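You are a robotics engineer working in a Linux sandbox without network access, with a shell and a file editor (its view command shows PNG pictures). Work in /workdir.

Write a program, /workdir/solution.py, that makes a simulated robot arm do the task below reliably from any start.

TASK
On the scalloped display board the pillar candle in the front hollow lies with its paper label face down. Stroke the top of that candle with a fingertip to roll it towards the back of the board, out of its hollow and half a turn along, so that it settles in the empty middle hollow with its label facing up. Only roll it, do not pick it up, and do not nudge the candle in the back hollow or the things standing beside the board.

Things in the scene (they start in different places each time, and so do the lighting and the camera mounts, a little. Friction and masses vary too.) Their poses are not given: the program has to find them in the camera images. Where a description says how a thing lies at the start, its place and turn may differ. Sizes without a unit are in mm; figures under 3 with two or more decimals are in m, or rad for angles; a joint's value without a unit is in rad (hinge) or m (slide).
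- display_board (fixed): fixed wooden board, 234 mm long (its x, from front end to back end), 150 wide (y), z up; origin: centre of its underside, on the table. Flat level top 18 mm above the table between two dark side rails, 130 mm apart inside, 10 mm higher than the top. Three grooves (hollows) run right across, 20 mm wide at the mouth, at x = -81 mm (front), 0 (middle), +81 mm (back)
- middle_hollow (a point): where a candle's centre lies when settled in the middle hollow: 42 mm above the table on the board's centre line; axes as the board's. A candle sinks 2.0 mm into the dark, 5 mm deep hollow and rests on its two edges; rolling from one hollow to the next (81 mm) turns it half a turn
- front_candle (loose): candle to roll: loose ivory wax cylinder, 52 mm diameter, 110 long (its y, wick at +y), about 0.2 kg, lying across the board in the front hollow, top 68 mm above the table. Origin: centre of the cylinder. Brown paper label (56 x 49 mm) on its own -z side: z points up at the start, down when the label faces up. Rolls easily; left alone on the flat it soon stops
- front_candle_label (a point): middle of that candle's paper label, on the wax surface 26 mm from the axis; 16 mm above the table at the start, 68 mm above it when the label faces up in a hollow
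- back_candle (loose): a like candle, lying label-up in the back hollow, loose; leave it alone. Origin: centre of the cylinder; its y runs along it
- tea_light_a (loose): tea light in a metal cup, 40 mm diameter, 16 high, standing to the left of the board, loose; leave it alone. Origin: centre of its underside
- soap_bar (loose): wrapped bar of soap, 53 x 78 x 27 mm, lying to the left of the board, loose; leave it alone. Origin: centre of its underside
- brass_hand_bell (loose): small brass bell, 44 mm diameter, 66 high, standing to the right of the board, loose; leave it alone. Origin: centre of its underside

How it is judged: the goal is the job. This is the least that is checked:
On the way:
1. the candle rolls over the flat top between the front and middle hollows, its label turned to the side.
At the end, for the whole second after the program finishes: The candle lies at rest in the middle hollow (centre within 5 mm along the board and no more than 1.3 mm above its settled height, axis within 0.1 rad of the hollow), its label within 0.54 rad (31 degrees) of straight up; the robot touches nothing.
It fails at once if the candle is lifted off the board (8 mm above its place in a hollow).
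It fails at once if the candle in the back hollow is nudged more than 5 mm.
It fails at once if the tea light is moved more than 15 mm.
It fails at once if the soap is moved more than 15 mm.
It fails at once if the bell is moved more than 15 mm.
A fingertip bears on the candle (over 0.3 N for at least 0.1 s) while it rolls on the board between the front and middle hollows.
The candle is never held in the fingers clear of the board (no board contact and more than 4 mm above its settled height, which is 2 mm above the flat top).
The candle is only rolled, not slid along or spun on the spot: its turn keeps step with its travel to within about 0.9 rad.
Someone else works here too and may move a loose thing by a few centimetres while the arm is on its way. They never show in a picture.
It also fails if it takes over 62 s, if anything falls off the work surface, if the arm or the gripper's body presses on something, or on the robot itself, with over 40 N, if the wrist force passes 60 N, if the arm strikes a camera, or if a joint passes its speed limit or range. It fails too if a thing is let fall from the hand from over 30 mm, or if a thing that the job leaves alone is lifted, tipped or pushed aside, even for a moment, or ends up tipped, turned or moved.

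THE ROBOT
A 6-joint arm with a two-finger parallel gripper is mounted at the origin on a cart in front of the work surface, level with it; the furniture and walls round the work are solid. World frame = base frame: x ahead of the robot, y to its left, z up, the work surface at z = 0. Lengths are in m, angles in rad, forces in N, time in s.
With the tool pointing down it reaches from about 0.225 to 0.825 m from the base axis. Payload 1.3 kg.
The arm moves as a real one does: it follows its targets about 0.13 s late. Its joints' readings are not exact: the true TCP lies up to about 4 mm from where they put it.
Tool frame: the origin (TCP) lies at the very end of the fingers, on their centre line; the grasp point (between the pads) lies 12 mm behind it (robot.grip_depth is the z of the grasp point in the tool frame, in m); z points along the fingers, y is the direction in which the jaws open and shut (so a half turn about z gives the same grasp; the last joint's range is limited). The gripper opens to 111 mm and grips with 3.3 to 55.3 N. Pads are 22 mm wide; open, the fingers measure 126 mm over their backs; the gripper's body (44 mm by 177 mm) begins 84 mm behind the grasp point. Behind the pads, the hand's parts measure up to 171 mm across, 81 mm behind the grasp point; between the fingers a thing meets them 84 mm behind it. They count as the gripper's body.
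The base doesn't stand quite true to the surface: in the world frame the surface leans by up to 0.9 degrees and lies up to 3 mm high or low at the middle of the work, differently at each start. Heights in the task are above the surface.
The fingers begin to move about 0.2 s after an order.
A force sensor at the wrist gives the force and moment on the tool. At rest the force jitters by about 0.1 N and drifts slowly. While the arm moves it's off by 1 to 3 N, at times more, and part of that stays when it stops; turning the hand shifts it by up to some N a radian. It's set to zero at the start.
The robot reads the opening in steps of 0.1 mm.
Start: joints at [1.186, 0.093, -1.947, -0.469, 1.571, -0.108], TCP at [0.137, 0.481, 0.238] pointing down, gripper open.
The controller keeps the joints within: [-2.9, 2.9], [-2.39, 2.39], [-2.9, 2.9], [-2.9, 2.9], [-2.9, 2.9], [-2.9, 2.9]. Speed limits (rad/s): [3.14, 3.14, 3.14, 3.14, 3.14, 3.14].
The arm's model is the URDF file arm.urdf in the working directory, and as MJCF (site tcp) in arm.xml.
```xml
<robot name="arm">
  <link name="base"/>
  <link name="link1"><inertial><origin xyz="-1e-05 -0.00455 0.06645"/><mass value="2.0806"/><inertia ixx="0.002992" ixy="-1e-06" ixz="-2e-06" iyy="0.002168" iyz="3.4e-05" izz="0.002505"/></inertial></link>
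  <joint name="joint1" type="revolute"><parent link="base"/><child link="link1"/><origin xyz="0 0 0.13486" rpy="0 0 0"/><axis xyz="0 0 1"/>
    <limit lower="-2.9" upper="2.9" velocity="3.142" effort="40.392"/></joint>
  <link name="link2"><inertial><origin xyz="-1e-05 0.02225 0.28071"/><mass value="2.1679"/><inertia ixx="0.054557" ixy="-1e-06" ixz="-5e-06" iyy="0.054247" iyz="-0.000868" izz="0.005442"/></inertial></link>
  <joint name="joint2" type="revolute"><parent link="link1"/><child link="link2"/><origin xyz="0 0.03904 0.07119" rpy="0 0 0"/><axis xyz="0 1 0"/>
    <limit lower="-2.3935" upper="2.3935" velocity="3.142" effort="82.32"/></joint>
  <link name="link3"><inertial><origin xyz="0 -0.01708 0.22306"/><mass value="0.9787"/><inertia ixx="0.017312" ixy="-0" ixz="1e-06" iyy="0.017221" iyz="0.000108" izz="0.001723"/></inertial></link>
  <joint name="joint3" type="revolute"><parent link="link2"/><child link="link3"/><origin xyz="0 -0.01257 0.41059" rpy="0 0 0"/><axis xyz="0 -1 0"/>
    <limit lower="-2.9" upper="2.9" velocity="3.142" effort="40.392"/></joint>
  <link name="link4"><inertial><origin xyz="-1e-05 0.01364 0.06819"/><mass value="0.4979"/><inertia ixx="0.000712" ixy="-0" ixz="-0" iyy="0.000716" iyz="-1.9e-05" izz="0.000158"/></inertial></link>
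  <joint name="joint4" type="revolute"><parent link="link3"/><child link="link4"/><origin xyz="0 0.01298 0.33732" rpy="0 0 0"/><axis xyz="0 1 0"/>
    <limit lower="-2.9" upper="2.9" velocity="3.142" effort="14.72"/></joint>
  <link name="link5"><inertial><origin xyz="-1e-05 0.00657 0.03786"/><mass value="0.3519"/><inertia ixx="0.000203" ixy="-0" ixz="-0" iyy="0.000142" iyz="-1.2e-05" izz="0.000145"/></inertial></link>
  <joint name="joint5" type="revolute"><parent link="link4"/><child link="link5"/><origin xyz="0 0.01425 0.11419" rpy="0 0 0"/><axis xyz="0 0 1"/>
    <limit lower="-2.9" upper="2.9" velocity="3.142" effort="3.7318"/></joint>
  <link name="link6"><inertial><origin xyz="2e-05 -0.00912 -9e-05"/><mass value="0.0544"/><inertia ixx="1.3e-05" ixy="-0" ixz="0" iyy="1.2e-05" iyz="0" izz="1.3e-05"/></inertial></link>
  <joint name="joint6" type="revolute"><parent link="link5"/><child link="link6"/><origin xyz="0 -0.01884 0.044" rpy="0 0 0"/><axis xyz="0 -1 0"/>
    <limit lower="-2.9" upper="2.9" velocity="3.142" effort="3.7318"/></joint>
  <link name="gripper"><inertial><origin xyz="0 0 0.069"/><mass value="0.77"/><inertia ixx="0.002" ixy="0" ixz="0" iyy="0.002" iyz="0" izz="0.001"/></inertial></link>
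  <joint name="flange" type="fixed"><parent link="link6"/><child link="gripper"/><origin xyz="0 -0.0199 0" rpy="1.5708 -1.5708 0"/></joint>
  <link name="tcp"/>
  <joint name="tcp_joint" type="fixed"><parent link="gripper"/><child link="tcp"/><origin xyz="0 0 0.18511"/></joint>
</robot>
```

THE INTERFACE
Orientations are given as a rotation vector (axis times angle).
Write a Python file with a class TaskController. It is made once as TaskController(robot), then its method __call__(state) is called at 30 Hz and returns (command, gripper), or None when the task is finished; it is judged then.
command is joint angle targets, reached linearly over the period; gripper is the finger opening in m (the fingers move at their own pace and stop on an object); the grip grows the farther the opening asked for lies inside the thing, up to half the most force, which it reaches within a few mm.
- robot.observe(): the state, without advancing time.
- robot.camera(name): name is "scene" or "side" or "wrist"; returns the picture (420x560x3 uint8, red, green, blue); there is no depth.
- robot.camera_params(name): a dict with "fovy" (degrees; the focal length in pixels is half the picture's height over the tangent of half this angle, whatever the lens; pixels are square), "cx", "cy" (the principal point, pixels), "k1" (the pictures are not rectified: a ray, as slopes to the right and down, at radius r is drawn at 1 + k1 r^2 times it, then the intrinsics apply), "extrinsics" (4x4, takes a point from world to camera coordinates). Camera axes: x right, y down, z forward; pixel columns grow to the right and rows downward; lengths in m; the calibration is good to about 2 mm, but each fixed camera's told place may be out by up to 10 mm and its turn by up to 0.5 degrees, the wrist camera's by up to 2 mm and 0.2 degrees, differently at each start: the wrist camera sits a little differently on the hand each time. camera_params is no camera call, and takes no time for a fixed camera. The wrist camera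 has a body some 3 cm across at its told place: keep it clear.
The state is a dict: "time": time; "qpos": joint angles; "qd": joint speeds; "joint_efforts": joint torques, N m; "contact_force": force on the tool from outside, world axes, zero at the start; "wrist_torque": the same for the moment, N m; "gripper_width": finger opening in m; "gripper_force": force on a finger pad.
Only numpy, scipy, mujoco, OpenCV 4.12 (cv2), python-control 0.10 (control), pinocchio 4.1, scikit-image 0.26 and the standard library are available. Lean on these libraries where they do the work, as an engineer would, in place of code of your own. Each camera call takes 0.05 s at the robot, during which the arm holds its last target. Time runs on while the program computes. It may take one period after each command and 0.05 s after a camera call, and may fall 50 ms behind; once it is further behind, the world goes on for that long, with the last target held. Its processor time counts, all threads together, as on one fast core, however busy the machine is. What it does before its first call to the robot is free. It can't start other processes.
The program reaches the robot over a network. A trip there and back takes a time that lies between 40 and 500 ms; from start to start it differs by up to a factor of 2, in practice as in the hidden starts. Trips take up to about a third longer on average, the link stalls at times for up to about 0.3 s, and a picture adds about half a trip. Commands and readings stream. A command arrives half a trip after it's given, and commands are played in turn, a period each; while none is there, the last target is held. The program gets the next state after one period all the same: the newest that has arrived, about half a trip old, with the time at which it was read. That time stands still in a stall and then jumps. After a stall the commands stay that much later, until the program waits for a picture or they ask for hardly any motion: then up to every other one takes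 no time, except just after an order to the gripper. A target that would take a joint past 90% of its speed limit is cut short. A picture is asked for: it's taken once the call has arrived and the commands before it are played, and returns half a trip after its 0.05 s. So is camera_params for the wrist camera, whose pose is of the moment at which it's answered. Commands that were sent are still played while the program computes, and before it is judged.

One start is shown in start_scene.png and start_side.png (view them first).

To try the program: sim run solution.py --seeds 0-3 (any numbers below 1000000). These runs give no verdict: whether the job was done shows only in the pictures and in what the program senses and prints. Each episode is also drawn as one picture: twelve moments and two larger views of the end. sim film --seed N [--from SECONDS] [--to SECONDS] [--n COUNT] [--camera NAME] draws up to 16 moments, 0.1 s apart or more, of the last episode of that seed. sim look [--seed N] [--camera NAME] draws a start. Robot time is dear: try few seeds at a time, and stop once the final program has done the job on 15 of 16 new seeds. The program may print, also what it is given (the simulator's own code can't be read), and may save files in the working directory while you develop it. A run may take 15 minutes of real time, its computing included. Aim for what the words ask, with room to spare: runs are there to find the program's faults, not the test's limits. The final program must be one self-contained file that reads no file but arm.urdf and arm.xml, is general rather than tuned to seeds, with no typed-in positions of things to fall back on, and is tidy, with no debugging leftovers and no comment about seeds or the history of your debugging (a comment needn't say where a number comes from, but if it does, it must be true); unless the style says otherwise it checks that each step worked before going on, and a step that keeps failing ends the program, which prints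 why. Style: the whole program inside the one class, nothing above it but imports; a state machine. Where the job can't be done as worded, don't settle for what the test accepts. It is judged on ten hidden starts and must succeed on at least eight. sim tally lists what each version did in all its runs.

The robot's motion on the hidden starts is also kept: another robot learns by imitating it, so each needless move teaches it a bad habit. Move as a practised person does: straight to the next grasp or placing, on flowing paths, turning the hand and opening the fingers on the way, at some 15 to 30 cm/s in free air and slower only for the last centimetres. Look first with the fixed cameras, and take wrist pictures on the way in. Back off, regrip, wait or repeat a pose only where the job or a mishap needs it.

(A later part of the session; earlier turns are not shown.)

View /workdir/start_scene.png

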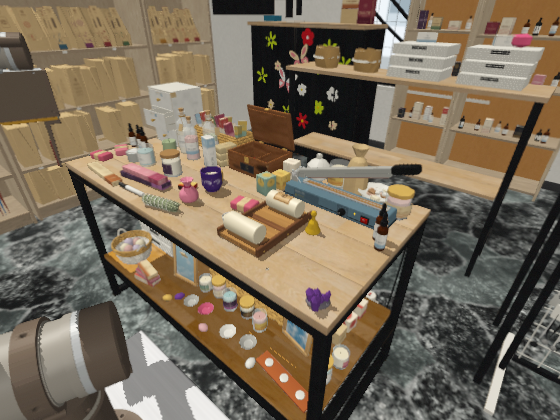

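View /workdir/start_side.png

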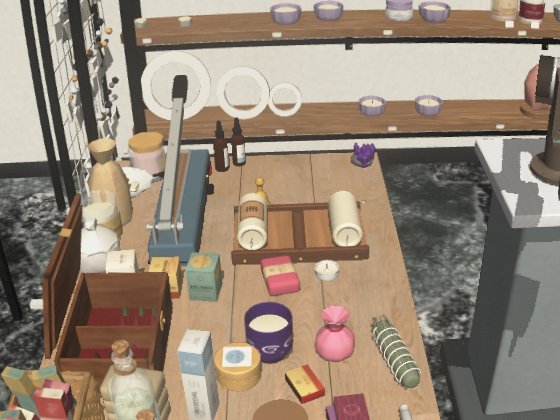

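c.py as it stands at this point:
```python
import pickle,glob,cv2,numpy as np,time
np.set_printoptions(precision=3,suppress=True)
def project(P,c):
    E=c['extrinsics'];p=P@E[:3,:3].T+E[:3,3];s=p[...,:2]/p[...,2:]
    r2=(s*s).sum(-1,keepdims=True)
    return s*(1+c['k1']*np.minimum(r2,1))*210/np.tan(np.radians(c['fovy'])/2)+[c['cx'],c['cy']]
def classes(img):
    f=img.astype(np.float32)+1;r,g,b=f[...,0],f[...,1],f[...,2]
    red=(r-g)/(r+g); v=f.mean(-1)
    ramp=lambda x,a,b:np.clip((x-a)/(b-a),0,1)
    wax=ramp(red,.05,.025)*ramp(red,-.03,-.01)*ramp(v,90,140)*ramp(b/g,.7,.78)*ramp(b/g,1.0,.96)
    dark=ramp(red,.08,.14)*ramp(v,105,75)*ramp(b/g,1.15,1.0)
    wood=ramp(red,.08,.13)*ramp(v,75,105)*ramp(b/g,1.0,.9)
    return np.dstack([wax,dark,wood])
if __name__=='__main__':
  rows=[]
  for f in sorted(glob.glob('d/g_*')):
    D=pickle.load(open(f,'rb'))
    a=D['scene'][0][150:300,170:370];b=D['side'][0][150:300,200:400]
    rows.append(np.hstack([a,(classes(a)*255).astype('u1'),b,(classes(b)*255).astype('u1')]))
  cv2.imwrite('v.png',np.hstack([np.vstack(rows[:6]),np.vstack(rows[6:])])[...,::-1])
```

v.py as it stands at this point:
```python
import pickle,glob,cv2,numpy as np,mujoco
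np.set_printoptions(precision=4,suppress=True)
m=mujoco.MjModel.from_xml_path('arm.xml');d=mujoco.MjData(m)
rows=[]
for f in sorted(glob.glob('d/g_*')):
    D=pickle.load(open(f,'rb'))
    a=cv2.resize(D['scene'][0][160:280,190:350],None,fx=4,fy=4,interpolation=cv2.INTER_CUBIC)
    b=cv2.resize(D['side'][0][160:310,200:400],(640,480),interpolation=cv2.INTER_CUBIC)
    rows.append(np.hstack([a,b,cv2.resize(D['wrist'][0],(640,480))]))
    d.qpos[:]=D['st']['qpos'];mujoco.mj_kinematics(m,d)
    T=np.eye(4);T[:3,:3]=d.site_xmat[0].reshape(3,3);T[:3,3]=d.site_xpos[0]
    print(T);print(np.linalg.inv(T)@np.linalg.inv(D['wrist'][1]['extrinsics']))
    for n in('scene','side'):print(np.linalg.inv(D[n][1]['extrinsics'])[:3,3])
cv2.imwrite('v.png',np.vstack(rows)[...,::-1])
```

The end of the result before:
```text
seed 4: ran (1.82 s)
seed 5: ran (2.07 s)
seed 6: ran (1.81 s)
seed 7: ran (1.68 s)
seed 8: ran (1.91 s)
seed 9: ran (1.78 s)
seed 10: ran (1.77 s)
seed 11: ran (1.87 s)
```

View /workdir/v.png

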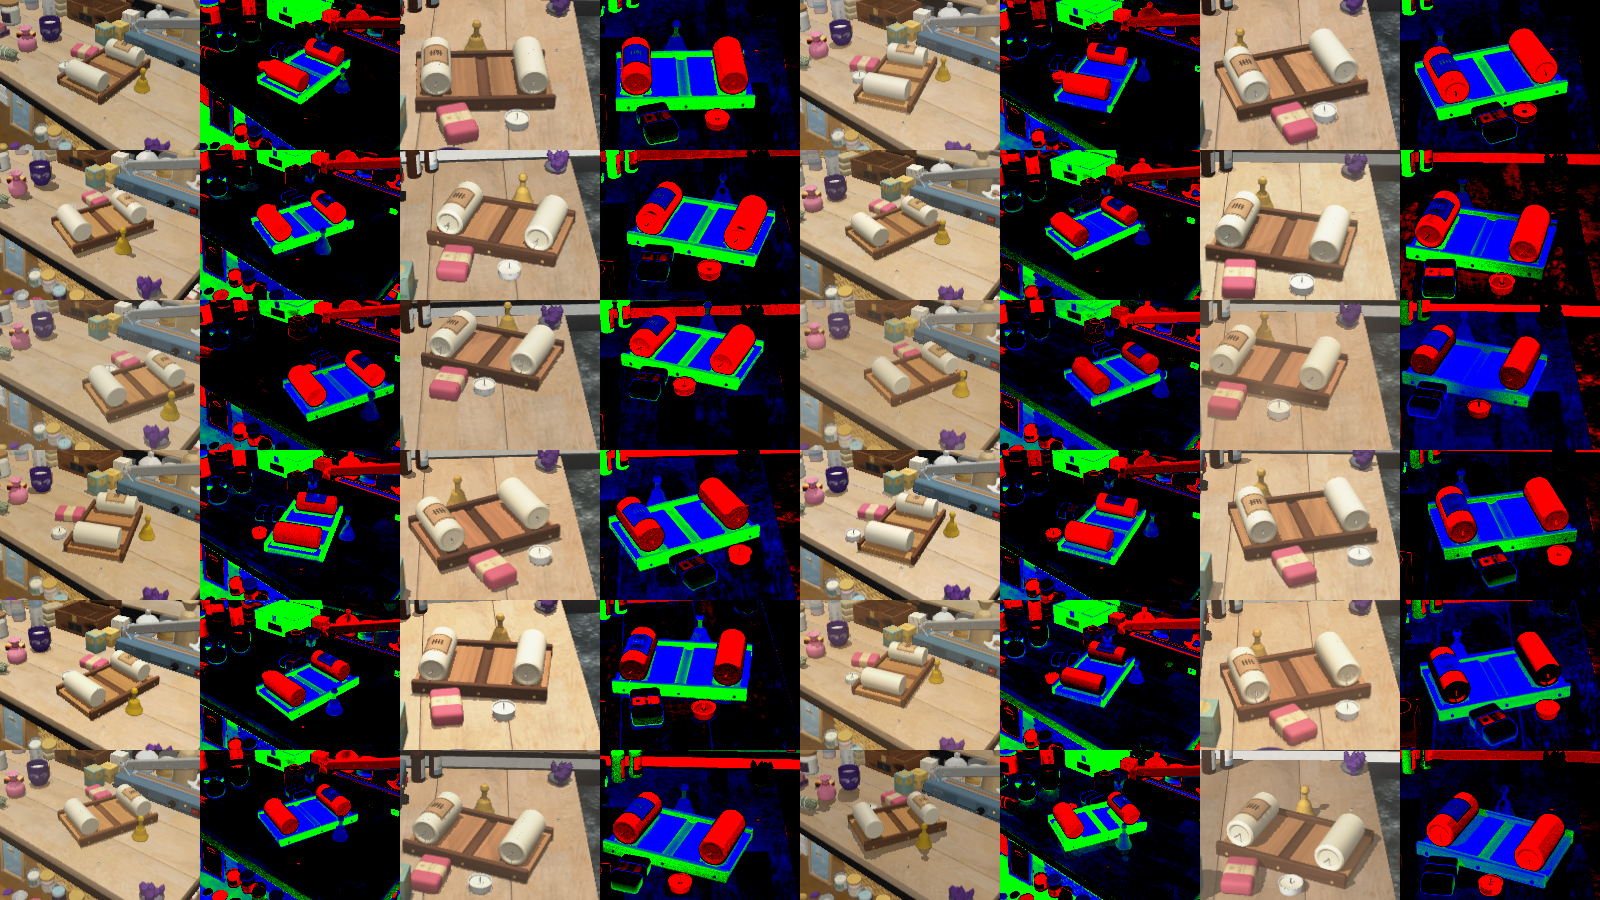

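```bash
cd /workdir; cat > c2.py <<'E'
from c import *
def template():
    wax,label,wood,groove,rail,table=(.01,5.3),(.12,5.),(.14,4.95),(.16,4.5),(.17,4.3),(.07,5.1)
    P=[]
    for y in(-42,-21,0,21,42):
        P+=[(-81+dx,y,z,*wax) for dx,z in((-15,50),(0,66),(15,50))]
        P+=[(0,y,16,*groove),(-24,y,18,*wood),(24,y,18,*wood)]
    P+=[(81+dx,y,z,*wax) for y in(-44,44) for dx,z in((-15,50),(0,62),(15,50))]
    P+=[(81,y,68,*label) for y in(-18,18)]
    for y in(-1,1):
        P+=[(x,70*y,26,*rail) for x in(-40,-20,0,20,40)]
        P+=[(x,100*y,0,*table) for x in(-90,90)]
    P+=[(-140,y,0,*table) for y in(-50,0,50)]
    P=np.array(P,'f4');L=P[:,3:]-P[:,3:].mean(0)
    return P[:,:3]/1000,L/np.linalg.norm(L,axis=0)
TP,TL=template()
def feats(img):
    f=img.astype('f4')+4
    return np.dstack([np.clip((f[...,0]-f[...,1])/(f[...,0]+f[...,1]),-.05,.22),np.log(f.mean(-1))])
def match(F,c,centre,span,step):
    ax=[np.arange(-s,s+1e-6,d,dtype='f4')+np.float32(m) for m,s,d in zip(centre,span,step)]
    xy=np.stack(np.meshgrid(ax[0],ax[1],[np.float32(0)]),-1).reshape(-1,1,3)
    best=(-9,None)
    for a in ax[2]:
        R=np.array([[np.cos(a),-np.sin(a),0],[np.sin(a),np.cos(a),0],[0,0,1]])
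        uv=project(xy+TP@R.T,c).astype('f4')
        v=cv2.remap(F,uv,None,cv2.INTER_LINEAR,borderMode=cv2.BORDER_REPLICATE)
        v-=v.mean(1,keepdims=True)
        s=((v*TL).sum(1)/np.sqrt((v*v).sum(1)+np.array([.002,.1],'f4'))).mean(1)
        i=s.argmax()
        if s[i]>best[0]:best=(s[i],np.array([*xy[i,0,:2],a]))
    return best
if __name__=='__main__':
  for f in sorted(glob.glob('d/g_*')):
    D=pickle.load(open(f,'rb'));o=[];t=time.process_time()
    for n in('scene','side'):
        F=feats(D[n][0]);c=D[n][1]
        s,p=match(cv2.GaussianBlur(F,(0,0),1.5),c,(.525,0,0),(.3,.36,1.05),(.012,.012,.175))
        s2,p=match(F,c,p,(.018,.018,.2),(.003,.003,.025))
        o+=[round(float(s),2),round(float(s2),2),p]
    print(*o,round(time.process_time()-t,2))
E
OMP_NUM_THREADS=1 python3 c2.py
```

```text
0.79 0.8 [ 0.558  0.204 -0.025] 0.94 0.94 [0.561 0.204 0.05 ] 0.56
0.94 0.94 [ 0.537  0.165 -0.35 ] 0.93 0.97 [ 0.555  0.195 -0.375] 0.54
0.9 0.94 [ 0.546  0.069 -0.45 ] 0.93 0.96 [ 0.543  0.084 -0.4  ] 0.57
0.78 0.83 [0.564 0.18  0.35 ] 0.94 0.95 [0.555 0.18  0.325] 0.56
0.86 0.89 [ 0.558  0.162 -0.325] 0.93 0.94 [ 0.564  0.177 -0.225] 0.55
0.92 0.95 [ 0.585  0.186 -0.325] 0.93 0.95 [ 0.588  0.186 -0.375] 0.58
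0.72 0.82 [0.57  0.219 0.35 ] 0.95 0.98 [0.546 0.201 0.325] 0.57
0.88 0.9 [ 0.561  0.192 -0.3  ] 0.91 0.94 [ 0.564  0.201 -0.3  ] 0.56
0.91 0.94 [ 0.588  0.153 -0.325] 0.93 0.94 [ 0.573  0.165 -0.35 ] 0.56
0.78 0.83 [0.552 0.18  0.225] 0.93 0.95 [0.546 0.201 0.225] 0.55
0.69 0.8 [0.582 0.21  0.275] 0.94 0.95 [0.561 0.189 0.175] 0.56
0.94 0.95 [ 0.522  0.21  -0.4  ] 0.9 0.94 [ 0.555  0.219 -0.425] 0.56
```

```bash
cd /workdir; cat > e1.py <<'E'
import numpy as np, cv2, pickle, time, mujoco, sys
from scipy.spatial.transform import Rotation as Ro
E
sed -n '/^def project/,/^def classes/p' c.py | head -n -1 >> e1.py; sed -n '/^def template/,/^if __name/p' c2.py | head -n -1 >> e1.py; cat >> e1.py <<'E'
class TaskController:
    def __init__(s, robot):
        s.r=robot; s.m=mujoco.MjModel.from_xml_path('arm.xml'); s.d=mujoco.MjData(s.m); s.g=s.run(); s.log=[]; s.pics=[]
    def fk(s,q):
        s.d.qpos[:]=q; mujoco.mj_kinematics(s.m,s.d); mujoco.mj_comPos(s.m,s.d)
        return s.d.site_xpos[0].copy(), s.d.site_xmat[0].reshape(3,3).copy()
    def ik(s,p,R):
        q=s.q.copy();J=np.zeros((6,6))
        for i in range(4):
            a,B=s.fk(q); mujoco.mj_jacSite(s.m,s.d,J[:3],J[3:],0)
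            q+=np.linalg.solve(J,np.r_[p-a,Ro.from_matrix(R@B.T).as_rotvec()])
        return q
    def move(s,p,R,T):
        a,A=s.fk(s.q);w=Ro.from_matrix(R@A.T).as_rotvec();n=int(T*30)
        for i in range(1,n+1):
            u=i/n;u=u**3*(10-15*u+6*u*u)
            s.q=s.ik(a+(p-a)*u,Ro.from_rotvec(w*u).as_matrix()@A);yield
    def snap(s,n='wrist'):
        im=s.r.camera(n);st=s.r.observe();c=s.r.camera_params(n);s.pics.append((n,im,c,st,s.q.copy()));return im,c
    def run(s):
        s.q=s.st['qpos'].copy()
        im,c=s.snap('side');F=feats(im)
        _,p=match(cv2.GaussianBlur(F,(0,0),1.5),c,(.525,0,0),(.3,.36,1.05),(.012,.012,.175))
        _,p=match(F,c,p,(.018,.018,.2),(.003,.003,.025));s.p=p
        B=Ro.from_euler('z',p[2]).as_matrix();o=np.array([p[0],p[1],0]);R=B@np.diag([1,-1,-1])
        for x,z,T in((-.09,.17,2.2),(-.09,.12,.6),(-.1,.09,.6)):
            yield from s.move(o+B@[x,0,z],R,T)
            for i in range(6):yield
            s.snap()
        s.snap('side');s.snap('scene')
    def __call__(s, st):
        s.st=st
        try: next(s.g)
        except StopIteration:
            pickle.dump(dict(log=s.log,pics=s.pics,p=s.p),open('/workdir/d/e1_%d.pkl'%(time.time()*1000),'wb'));return None
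        s.log.append((st,s.q.copy()))
        return s.q,0.001
E
sim run e1.py --seeds 0-3; cat > v.py <<'E'
import pickle,glob,cv2,numpy as np
rows=[]
for f in sorted(glob.glob('d/e1_*')):
    D=pickle.load(open(f,'rb'))
    rows.append(np.hstack([p[1] for p in D['pics'][1:4]]+[cv2.resize(D['pics'][5][1][110:250,190:330],(420,420))]))
cv2.imwrite('v.png',np.vstack(rows)[...,::-1])
E
python3 v.py
```

View /workdir/v.png

```text
seed 0: ran (6.55 s, 0.29 s of it while the program computed)
  peaks (forces smoothed over 0.04 s; joint_speed as a share of its limit): {'wrist_N': 1.18, 'joint_speed': 0.31}
seed 1: ran (6.89 s, 0.31 s of it while the program computed)
  peaks (forces smoothed over 0.04 s; joint_speed as a share of its limit): {'wrist_N': 2.01, 'joint_speed': 0.3}
seed 2: ran (6.83 s, 0.29 s of it while the program computed)
  peaks (forces smoothed over 0.04 s; joint_speed as a share of its limit): {'wrist_N': 1.28, 'joint_speed': 0.24}
seed 3: ran (6.62 s, 0.3 s of it while the program computed)
  peaks (forces smoothed over 0.04 s; joint_speed as a share of its limit): {'wrist_N': 1.37, 'joint_speed': 0.25}
seed 0 drawn, picture: /workdir/pics/film_16_0.png
seed 1 drawn, picture: /workdir/pics/film_16_1.png
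seed 2 drawn, picture: /workdir/pics/film_16_2.png
seed 3 drawn, picture: /workdir/pics/film_16_3.png
4 run
```

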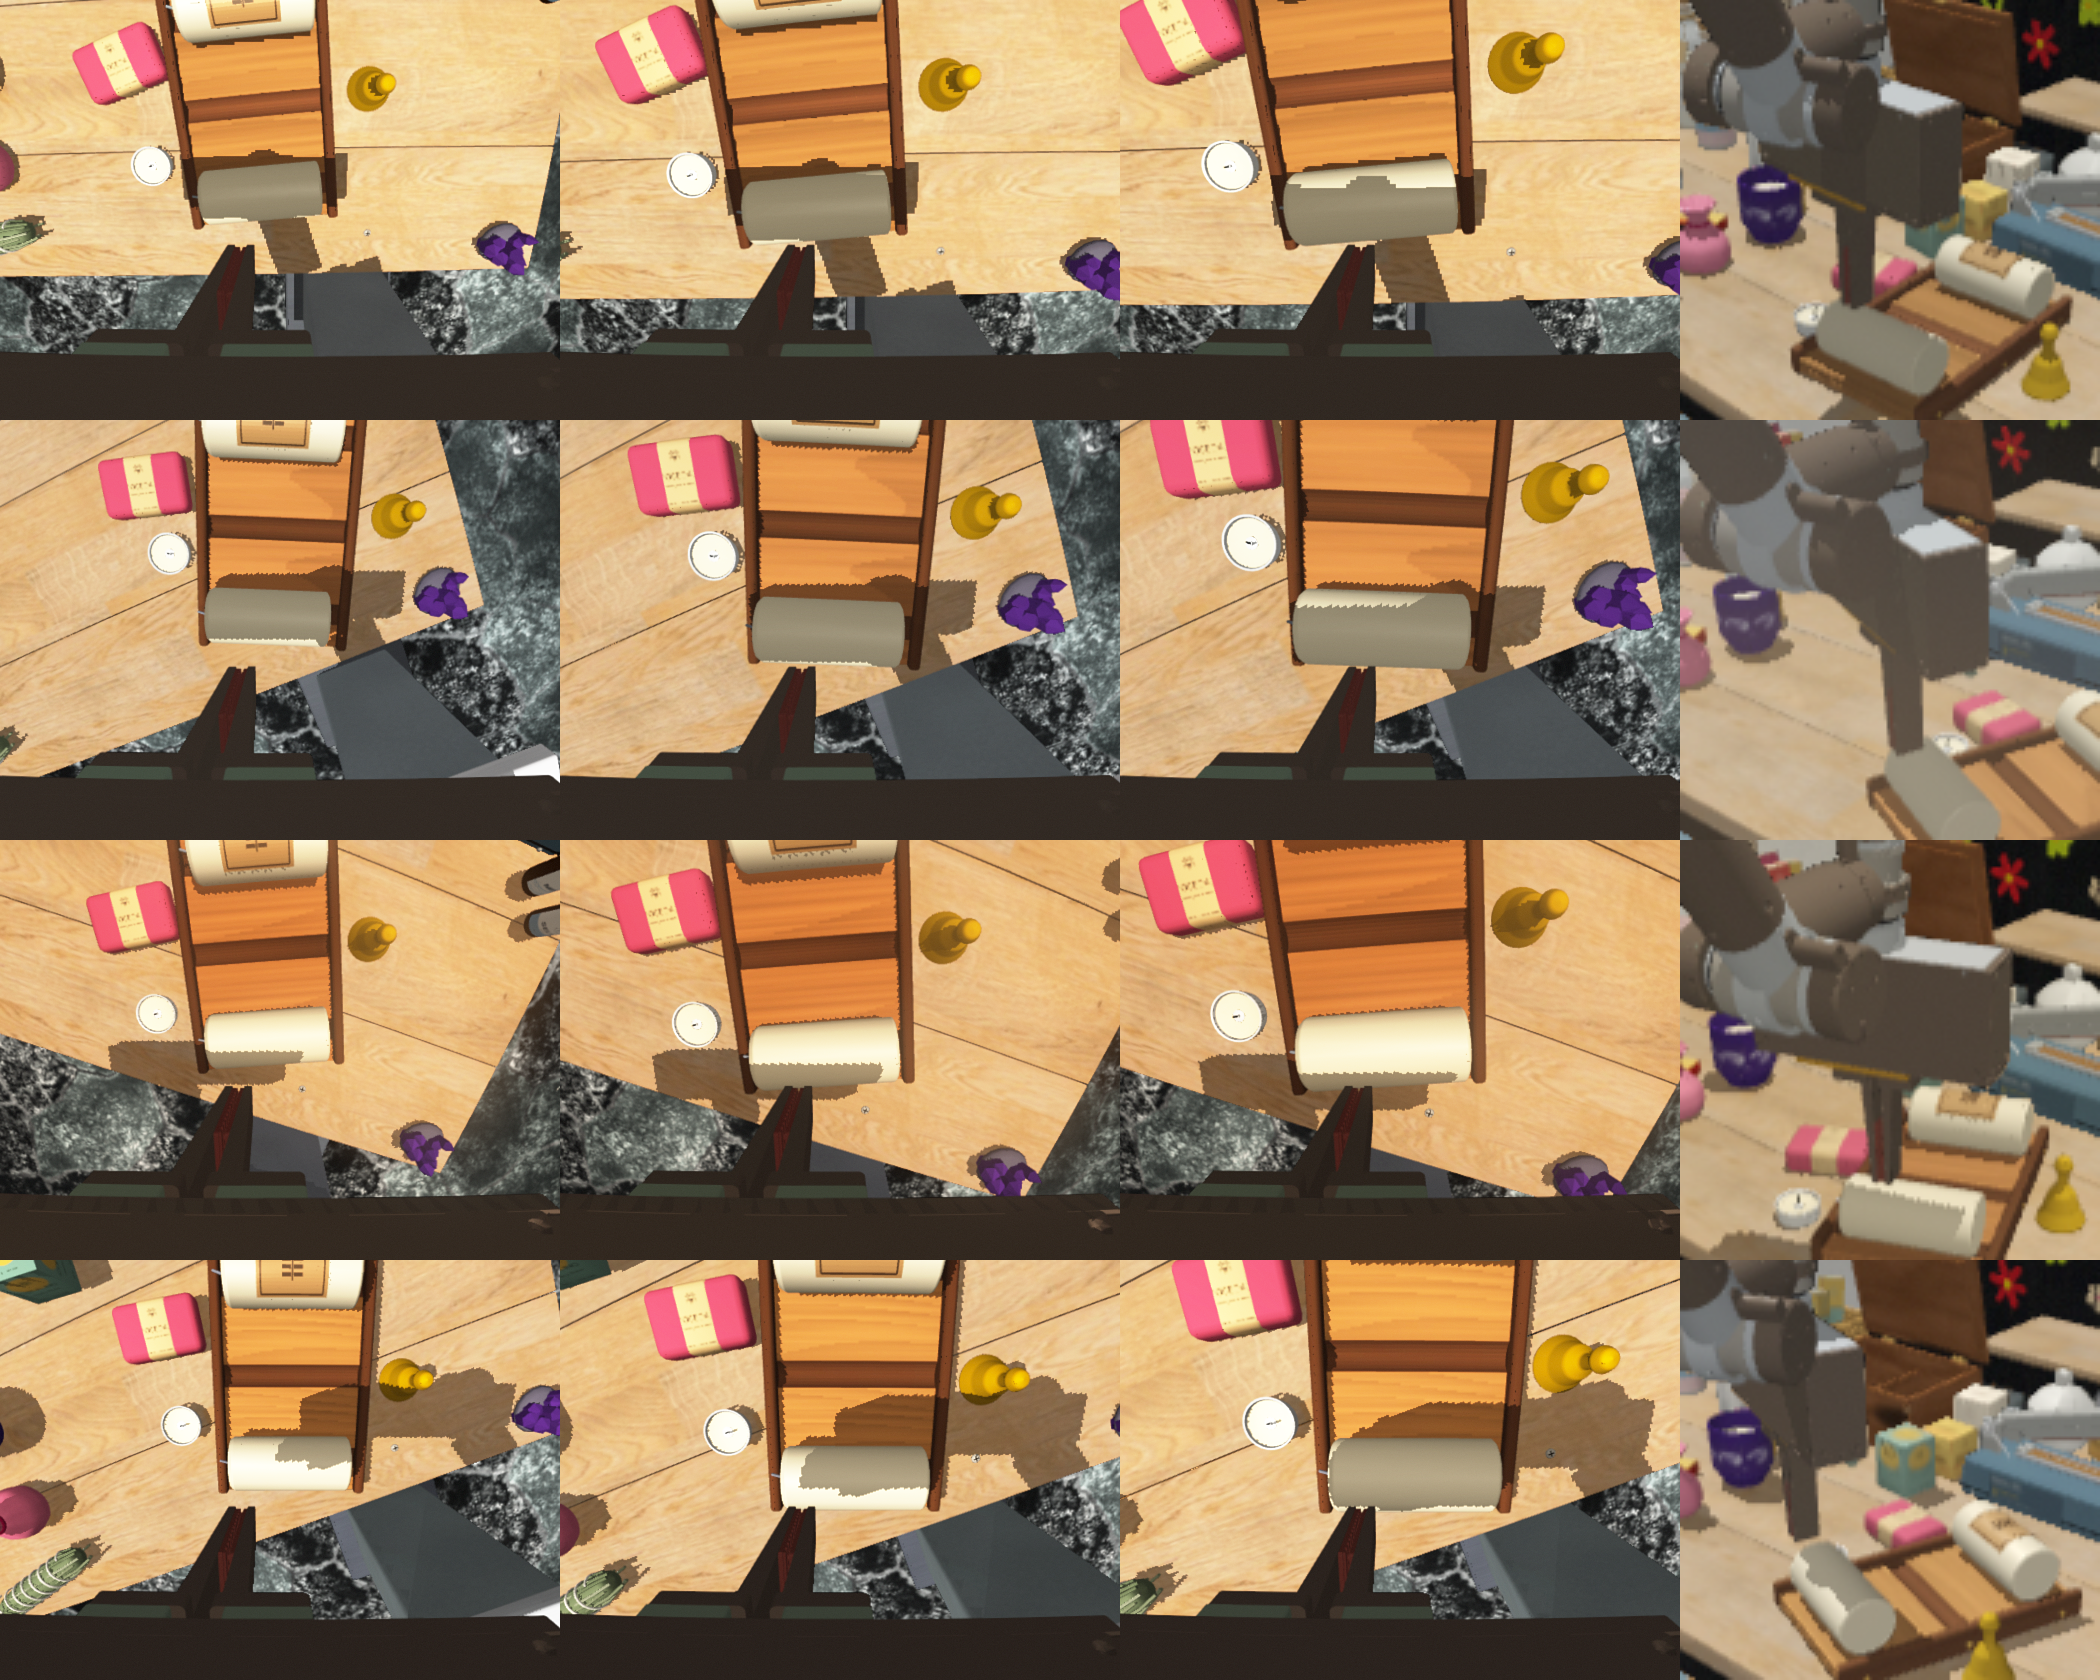

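```bash
cd /workdir; cat > fit.py <<'E'
import numpy as np, cv2
from scipy.spatial.transform import Rotation as Ro
from scipy.optimize import least_squares
from scipy.ndimage import gaussian_filter1d
from c import project
R_=.026
def axis_z(x):
    d=abs((x+.0405)%.081-.0405)
    return .018+np.sqrt(R_**2-max(.01-d,0)**2)
def frame(p): return Ro.from_euler('xyz',p[3:6]).as_matrix(),p[:3]
def outline(p,eye):
    """points, outward nudges, channel"""
    B,o=frame(p);e=B.T@(eye-o)
    P=[];N=[];C=[]
    def add(x,y,z,n,c):
        q=np.column_stack(np.broadcast_arrays(x,y,z));P.append(q);N.append(np.broadcast_to(n,q.shape));C.append(np.full(len(q),c))
    for s in(-1,1):
        add(np.linspace(-.11,.11,23),s*.075,.028,(0,s,0),0)
        add(s*.01,np.linspace(-.055,.055,14),.018,(s,0,0),1)
    c=np.array([p[6],p[7],axis_z(p[6])]);ax=np.array([-np.sin(p[8]),np.cos(p[8]),0]);u=np.array([ax[1],-ax[0],0])
    v=e-c;a=np.arctan2(v@u,v[2]);h=np.arccos(R_/np.hypot(v@u,v[2]))
    rad=lambda t:np.multiply.outer(np.sin(t),u)+np.multiply.outer(np.cos(t),[0,0,1])
    for s in(-1,1):
        n=rad(a+s*h);add(*(c+R_*n+np.outer(np.linspace(-.047,.047,16),ax)).T,n,2)
        add(*(c+.0245*rad(a+np.linspace(-.8,.8,8))+s*.0545*ax).T,s*ax,2)
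    return np.vstack(P)@B.T+o,np.vstack(N)@B.T,np.concatenate(C)
def emaps(im):
    f=np.log(im.astype('f4')+10)
    ch=f[...,0]-f[...,2]
    return np.dstack([-ch,f[...,1],ch])
def refine(im,c,p0,sig,reaches=(12,6,3)):
    M=emaps(im);eye=np.linalg.inv(c['extrinsics'])[:3,3];p=p0.copy()
    for reach in reaches:
        P,N,C=outline(p,eye);uv=project(P,c);n=project(P+.001*N,c)-uv;n/=np.linalg.norm(n,axis=1,keepdims=True)
        t=np.arange(-reach-2,reach+2.01,.25)
        S=(uv[:,None]+t[:,None]*n[:,None]).astype('f4')
        prof=cv2.remap(M,S,None,cv2.INTER_LINEAR,borderMode=cv2.BORDER_REPLICATE)[np.arange(len(P)),:,C]
        g=gaussian_filter1d(prof,3,order=1)[:,8:-8]*4;k=g.argmax(1)
        hit=uv+t[8:-8][k,None]*n
        ok=(g.max(1)>.05)&(uv[:,1]>3)&(uv[:,1]<330)&(uv[:,0]>3)&(uv[:,0]<556)
        res=lambda x:np.r_[((project(outline(x,eye)[0],c)-hit)*n).sum(1)[ok],(x-p0)/sig]
        r=least_squares(res,p,loss='cauchy',f_scale=reach/4,x_scale=sig,max_nfev=8);p=r.x
    e=np.full(len(P),9.);e[ok]=r.fun[:ok.sum()]
    return p,e,hit,C
if __name__=='__main__':
    import pickle,glob,time
    from c2 import *
    np.set_printoptions(precision=1,suppress=True,linewidth=150)
    rows=[]
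    for f in sorted(glob.glob('d/e1_*')):
        D=pickle.load(open(f,'rb'));row=[];q=D['p']
        for _,im,c,st,_ in D['pics'][1:4]:
            t=time.process_time()
            if not row:
                s,q=match(feats(im),c,q,(.04,.04,.15),(.004,.004,.03));print(s,(q-D['p'])*1000)
                p=np.array([q[0],q[1],0,0,0,q[2],-.081,0,0])
            p0=p.copy();p0[2:5]=0;p0[6]=-.081
            p,e,hit,C=refine(im,c,p0,np.array([.02,.02,.005,.01,.01,.1,.002,.01,.02]))
            print(p*1000,[round(np.mean(abs(e[C==i])<1),2) for i in range(3)],round(time.process_time()-t,2))
            v=cv2.resize(im,None,fx=2,fy=2,interpolation=cv2.INTER_CUBIC)
            for a in project(outline(p,np.linalg.inv(c['extrinsics'])[:3,3])[0],c):cv2.circle(v,tuple((a*2+1).astype(int)),1,(0,0,255),-1)
            row.append(v[:540,260:800])
        rows.append(np.hstack(row))
    cv2.imwrite('v.png',np.vstack(rows)[...,::-1])
E
OMP_NUM_THREADS=1 python3 fit.py
```

View /workdir/v.png

```text
0.8630996 [-4.  8. 90.]
[568.9 208.8  -3.   -3.3   0.1  70.5 -81.8  -0.8  -7.9] [np.float64(0.85), np.float64(0.86), np.float64(0.98)] 0.08
[568.3 208.5  -3.8  -1.6  -0.6  68.9 -82.4  -1.2  -3.5] [np.float64(0.76), np.float64(0.5), np.float64(0.9)] 0.05
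[569.2 209.4  -3.   -2.3  -0.5  69.3 -82.5  -1.2  -2.3] [np.float64(0.61), np.float64(0.5), np.float64(0.88)] 0.05
0.91743547 [-16. -16. -60.]
[ 537.2   66.2   -0.2    1.    18.2 -440.8  -82.1    4.4    0. ] [np.float64(0.85), np.float64(1.0), np.float64(0.98)] 0.07
[ 536.3   65.8   -0.7    2.9   10.6 -440.1  -82.4    4.1    1. ] [np.float64(0.83), np.float64(0.54), np.float64(0.83)] 0.04
[ 537.2   66.6    0.3    3.2   11.8 -442.2  -82.4    3.8    2.4] [np.float64(0.67), np.float64(0.5), np.float64(0.83)] 0.04
0.9567542 [ 8. -4. 60.]
[556.3 176.5  -2.    0.2  16.7 398.5 -81.7  -1.1   2.5] [np.float64(0.85), np.float64(1.0), np.float64(0.9)] 0.08
[555.1 176.2  -3.   -1.3  16.  398.2 -82.1  -1.4  -0.3] [np.float64(0.83), np.float64(0.54), np.float64(0.81)] 0.04
[556.5 176.1  -1.9  -1.   28.4 396.3 -82.6  -1.2   1.3] [np.float64(0.54), np.float64(0.5), np.float64(0.94)] 0.05
0.9566533 [-16. -32. -30.]
[ 538.9  166.    -3.8    0.6    2.1 -376.5  -82.     1.6    1. ] [np.float64(0.91), np.float64(0.96), np.float64(0.77)] 0.07
[ 537.6  165.8   -4.2    1.6    3.5 -376.6  -82.     1.2    3.2] [np.float64(0.85), np.float64(0.96), np.float64(0.81)] 0.05
[ 538.3  168.7   -3.9    1.2    3.6 -376.4  -82.6    2.9    3. ] [np.float64(0.72), np.float64(0.5), np.float64(0.71)] 0.05
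```

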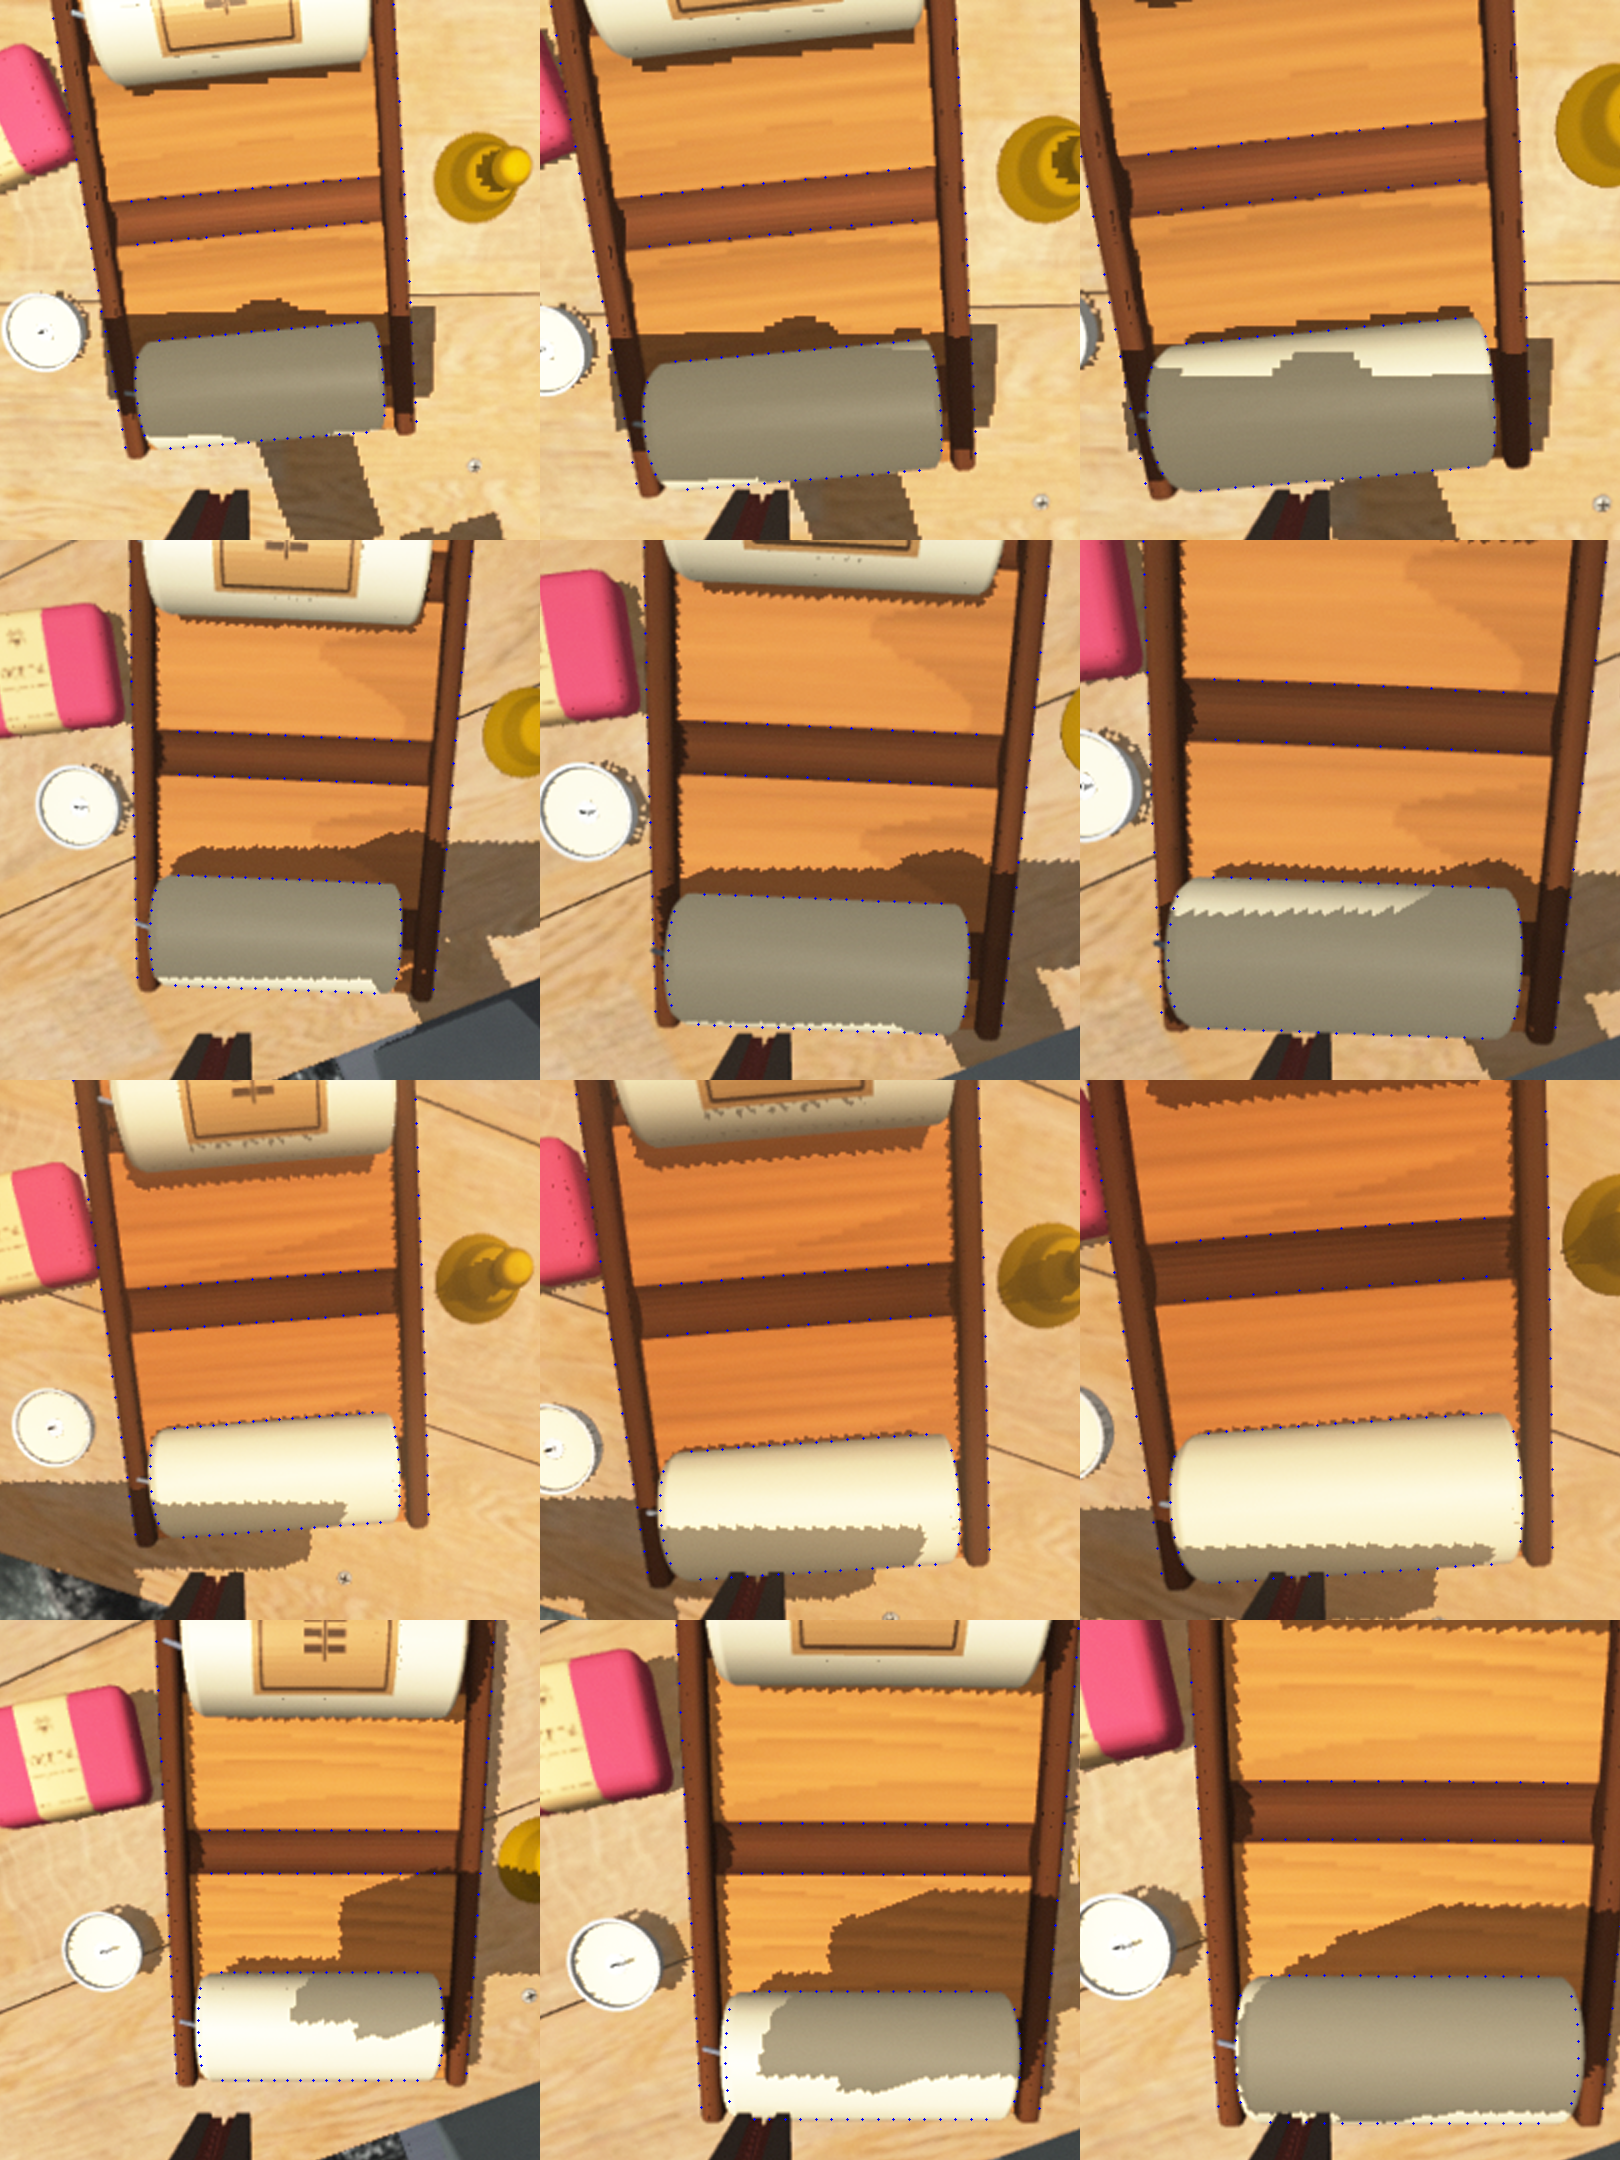

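```bash
cd /workdir; python3 - <<'E'
s=open('e1.py').read()
f=open('fit.py').read(); f=f[:f.index("if __name__")].replace("from c import project\n","")
a=s.index("        for x,z,T in"); b=s.index("    def __call__")
head=s[:a].replace("class TaskController",f+"class TaskController")+'''        yield from s.move(o+B@[-.09,0,.15],R,2.2)
        for i in range(6):yield
        im,c=s.snap()
        _,q=match(feats(im),c,p,(.04,.04,.15),(.004,.004,.03))
        p,e,_,_=refine(im,c,np.array([q[0],q[1],0,0,0,q[2],-.081,0,0]),np.array([.02,.02,.005,.01,.01,.1,.002,.01,.02]));s.p=p
        B,o=frame(p);R=B@np.diag([1,-1,-1]);print(p)
'''
open('head.txt','w').write(head);open('tail.txt','w').write(s[b:])
body='''        for x in (0,-.012,-.018,-.024,.012,.018):
            z=.042+np.sqrt(.026**2-max(abs(x)-.011,0)**2)+.005
            yield from s.move(o+B@[p[6]+x,p[7],.075],R,.9 if x==0 else .5)
            yield from s.move(o+B@[p[6]+x,p[7],z],R,.3)
            for i in range(6):yield
            f0=s.st['contact_force'][2]
            for i in range(90):
                z-=.0002;s.q=s.ik(o+B@[p[6]+x,p[7],z],R);yield
                if s.st['contact_force'][2]-f0>(9 if x==0 else 3):break
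            for i in range(8):yield
            if x==0:s.snap('side');s.snap()
            yield from s.move(o+B@[p[6]+x,p[7],.075],R,1.5 if x==0 else .4)
'''
open('e2.py','w').write(head+body+s[b:].replace('e1_','e2_'))
E
sim run e2.py --seeds 0-1
cat > pl.py <<'E'
import pickle,glob,sys,numpy as np,mujoco,cv2
from fit import frame
m=mujoco.MjModel.from_xml_path('arm.xml');d=mujoco.MjData(m)
def fk(q):
    d.qpos[:]=q;mujoco.mj_kinematics(m,d);return d.site_xpos[0].copy()
def plot(t,Y,W=1500,H=260,yl=None,title=''):
    im=np.full((H,W,3),255,'u1');lo,hi=yl or (min(y.min() for y in Y),max(y.max() for y in Y))
    X=lambda t_:(t_-t[0])/(t[-1]-t[0])*(W-60)+50;V=lambda y:H-15-(y-lo)/(hi-lo)*(H-30)
    st=[s for s in(.2,.5,1,2,5,10,20,50) if (hi-lo)/s<13][0]
    for y in np.arange(np.ceil(lo/st)*st,hi,st):
        cv2.line(im,(50,int(V(y))),(W,int(V(y))),(220,)*3);cv2.putText(im,'%g'%round(y,1),(2,int(V(y))+4),0,.4,(0,0,0))
    for x in np.arange(np.ceil(t[0]),t[-1]):
        cv2.line(im,(int(X(x)),0),(int(X(x)),H),(220,)*3);cv2.putText(im,'%g'%x,(int(X(x)),H-2),0,.4,(0,0,0))
    for y,c in zip(Y,[(0,0,255),(0,160,0),(255,0,0),(0,0,0)]):cv2.polylines(im,[np.c_[X(t),np.clip(V(y),-9,H+9)].astype('i4')],False,c,1,cv2.LINE_AA)
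    cv2.putText(im,title,(60,14),0,.5,(0,0,0));return im
def load(f):
    D=pickle.load(open(f,'rb'));B,o=frame(D['p']);L=D['log']
    t=np.array([l[0]['time'] for l in L]);P=(np.array([fk(l[0]['qpos']) for l in L])-o)@B*1e3;C=(np.array([fk(l[1]) for l in L])-o)@B*1e3
    return t,P,C,np.array([l[0]['contact_force'] for l in L])@B,D
if __name__=='__main__':
  out=[]
  for f in sorted(glob.glob('d/%s_*'%sys.argv[1]))[-int(sys.argv[2]):]:
    t,P,C,F,D=load(f);k=t>3
    out+=[plot(t[k],[C[k,2],P[k,2]],yl=(54,78),title='z cmd red, read green'),plot(t[k],F[k].T,title='F'),plot(t[k],[C[k,0],P[k,0]],H=160,title='x')]
  cv2.imwrite('v.png',np.vstack(out))
E
python3 pl.py e2 2
```

View /workdir/v.png

```text
seed 0: ran (22.41 s, 0.35 s of it while the program computed)
  peaks (forces smoothed over 0.04 s; joint_speed as a share of its limit): {'wrist_N': 12.91, 'joint_speed': 0.31}
  printed:
    [ 5.37270207e-01  6.61260652e-02 -3.18761067e-04  7.13494589e-04
      7.81661174e-03 -4.40507906e-01 -8.20759720e-02  3.95236349e-03
      5.66968345e-04]
seed 1: ran (23.39 s, 0.36 s of it while the program computed)
  peaks (forces smoothed over 0.04 s; joint_speed as a share of its limit): {'wrist_N': 12.51, 'joint_speed': 0.31}
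  printed:
    [ 5.56301950e-01  1.76484450e-01 -1.95111752e-03  3.18035179e-05
      1.82739859e-02  3.98156084e-01 -8.18244901e-02 -1.16891017e-03
      3.86285226e-03]
seed 0 drawn, picture: /workdir/pics/film_18_0.png
seed 1 drawn, picture: /workdir/pics/film_18_1.png
2 run
```

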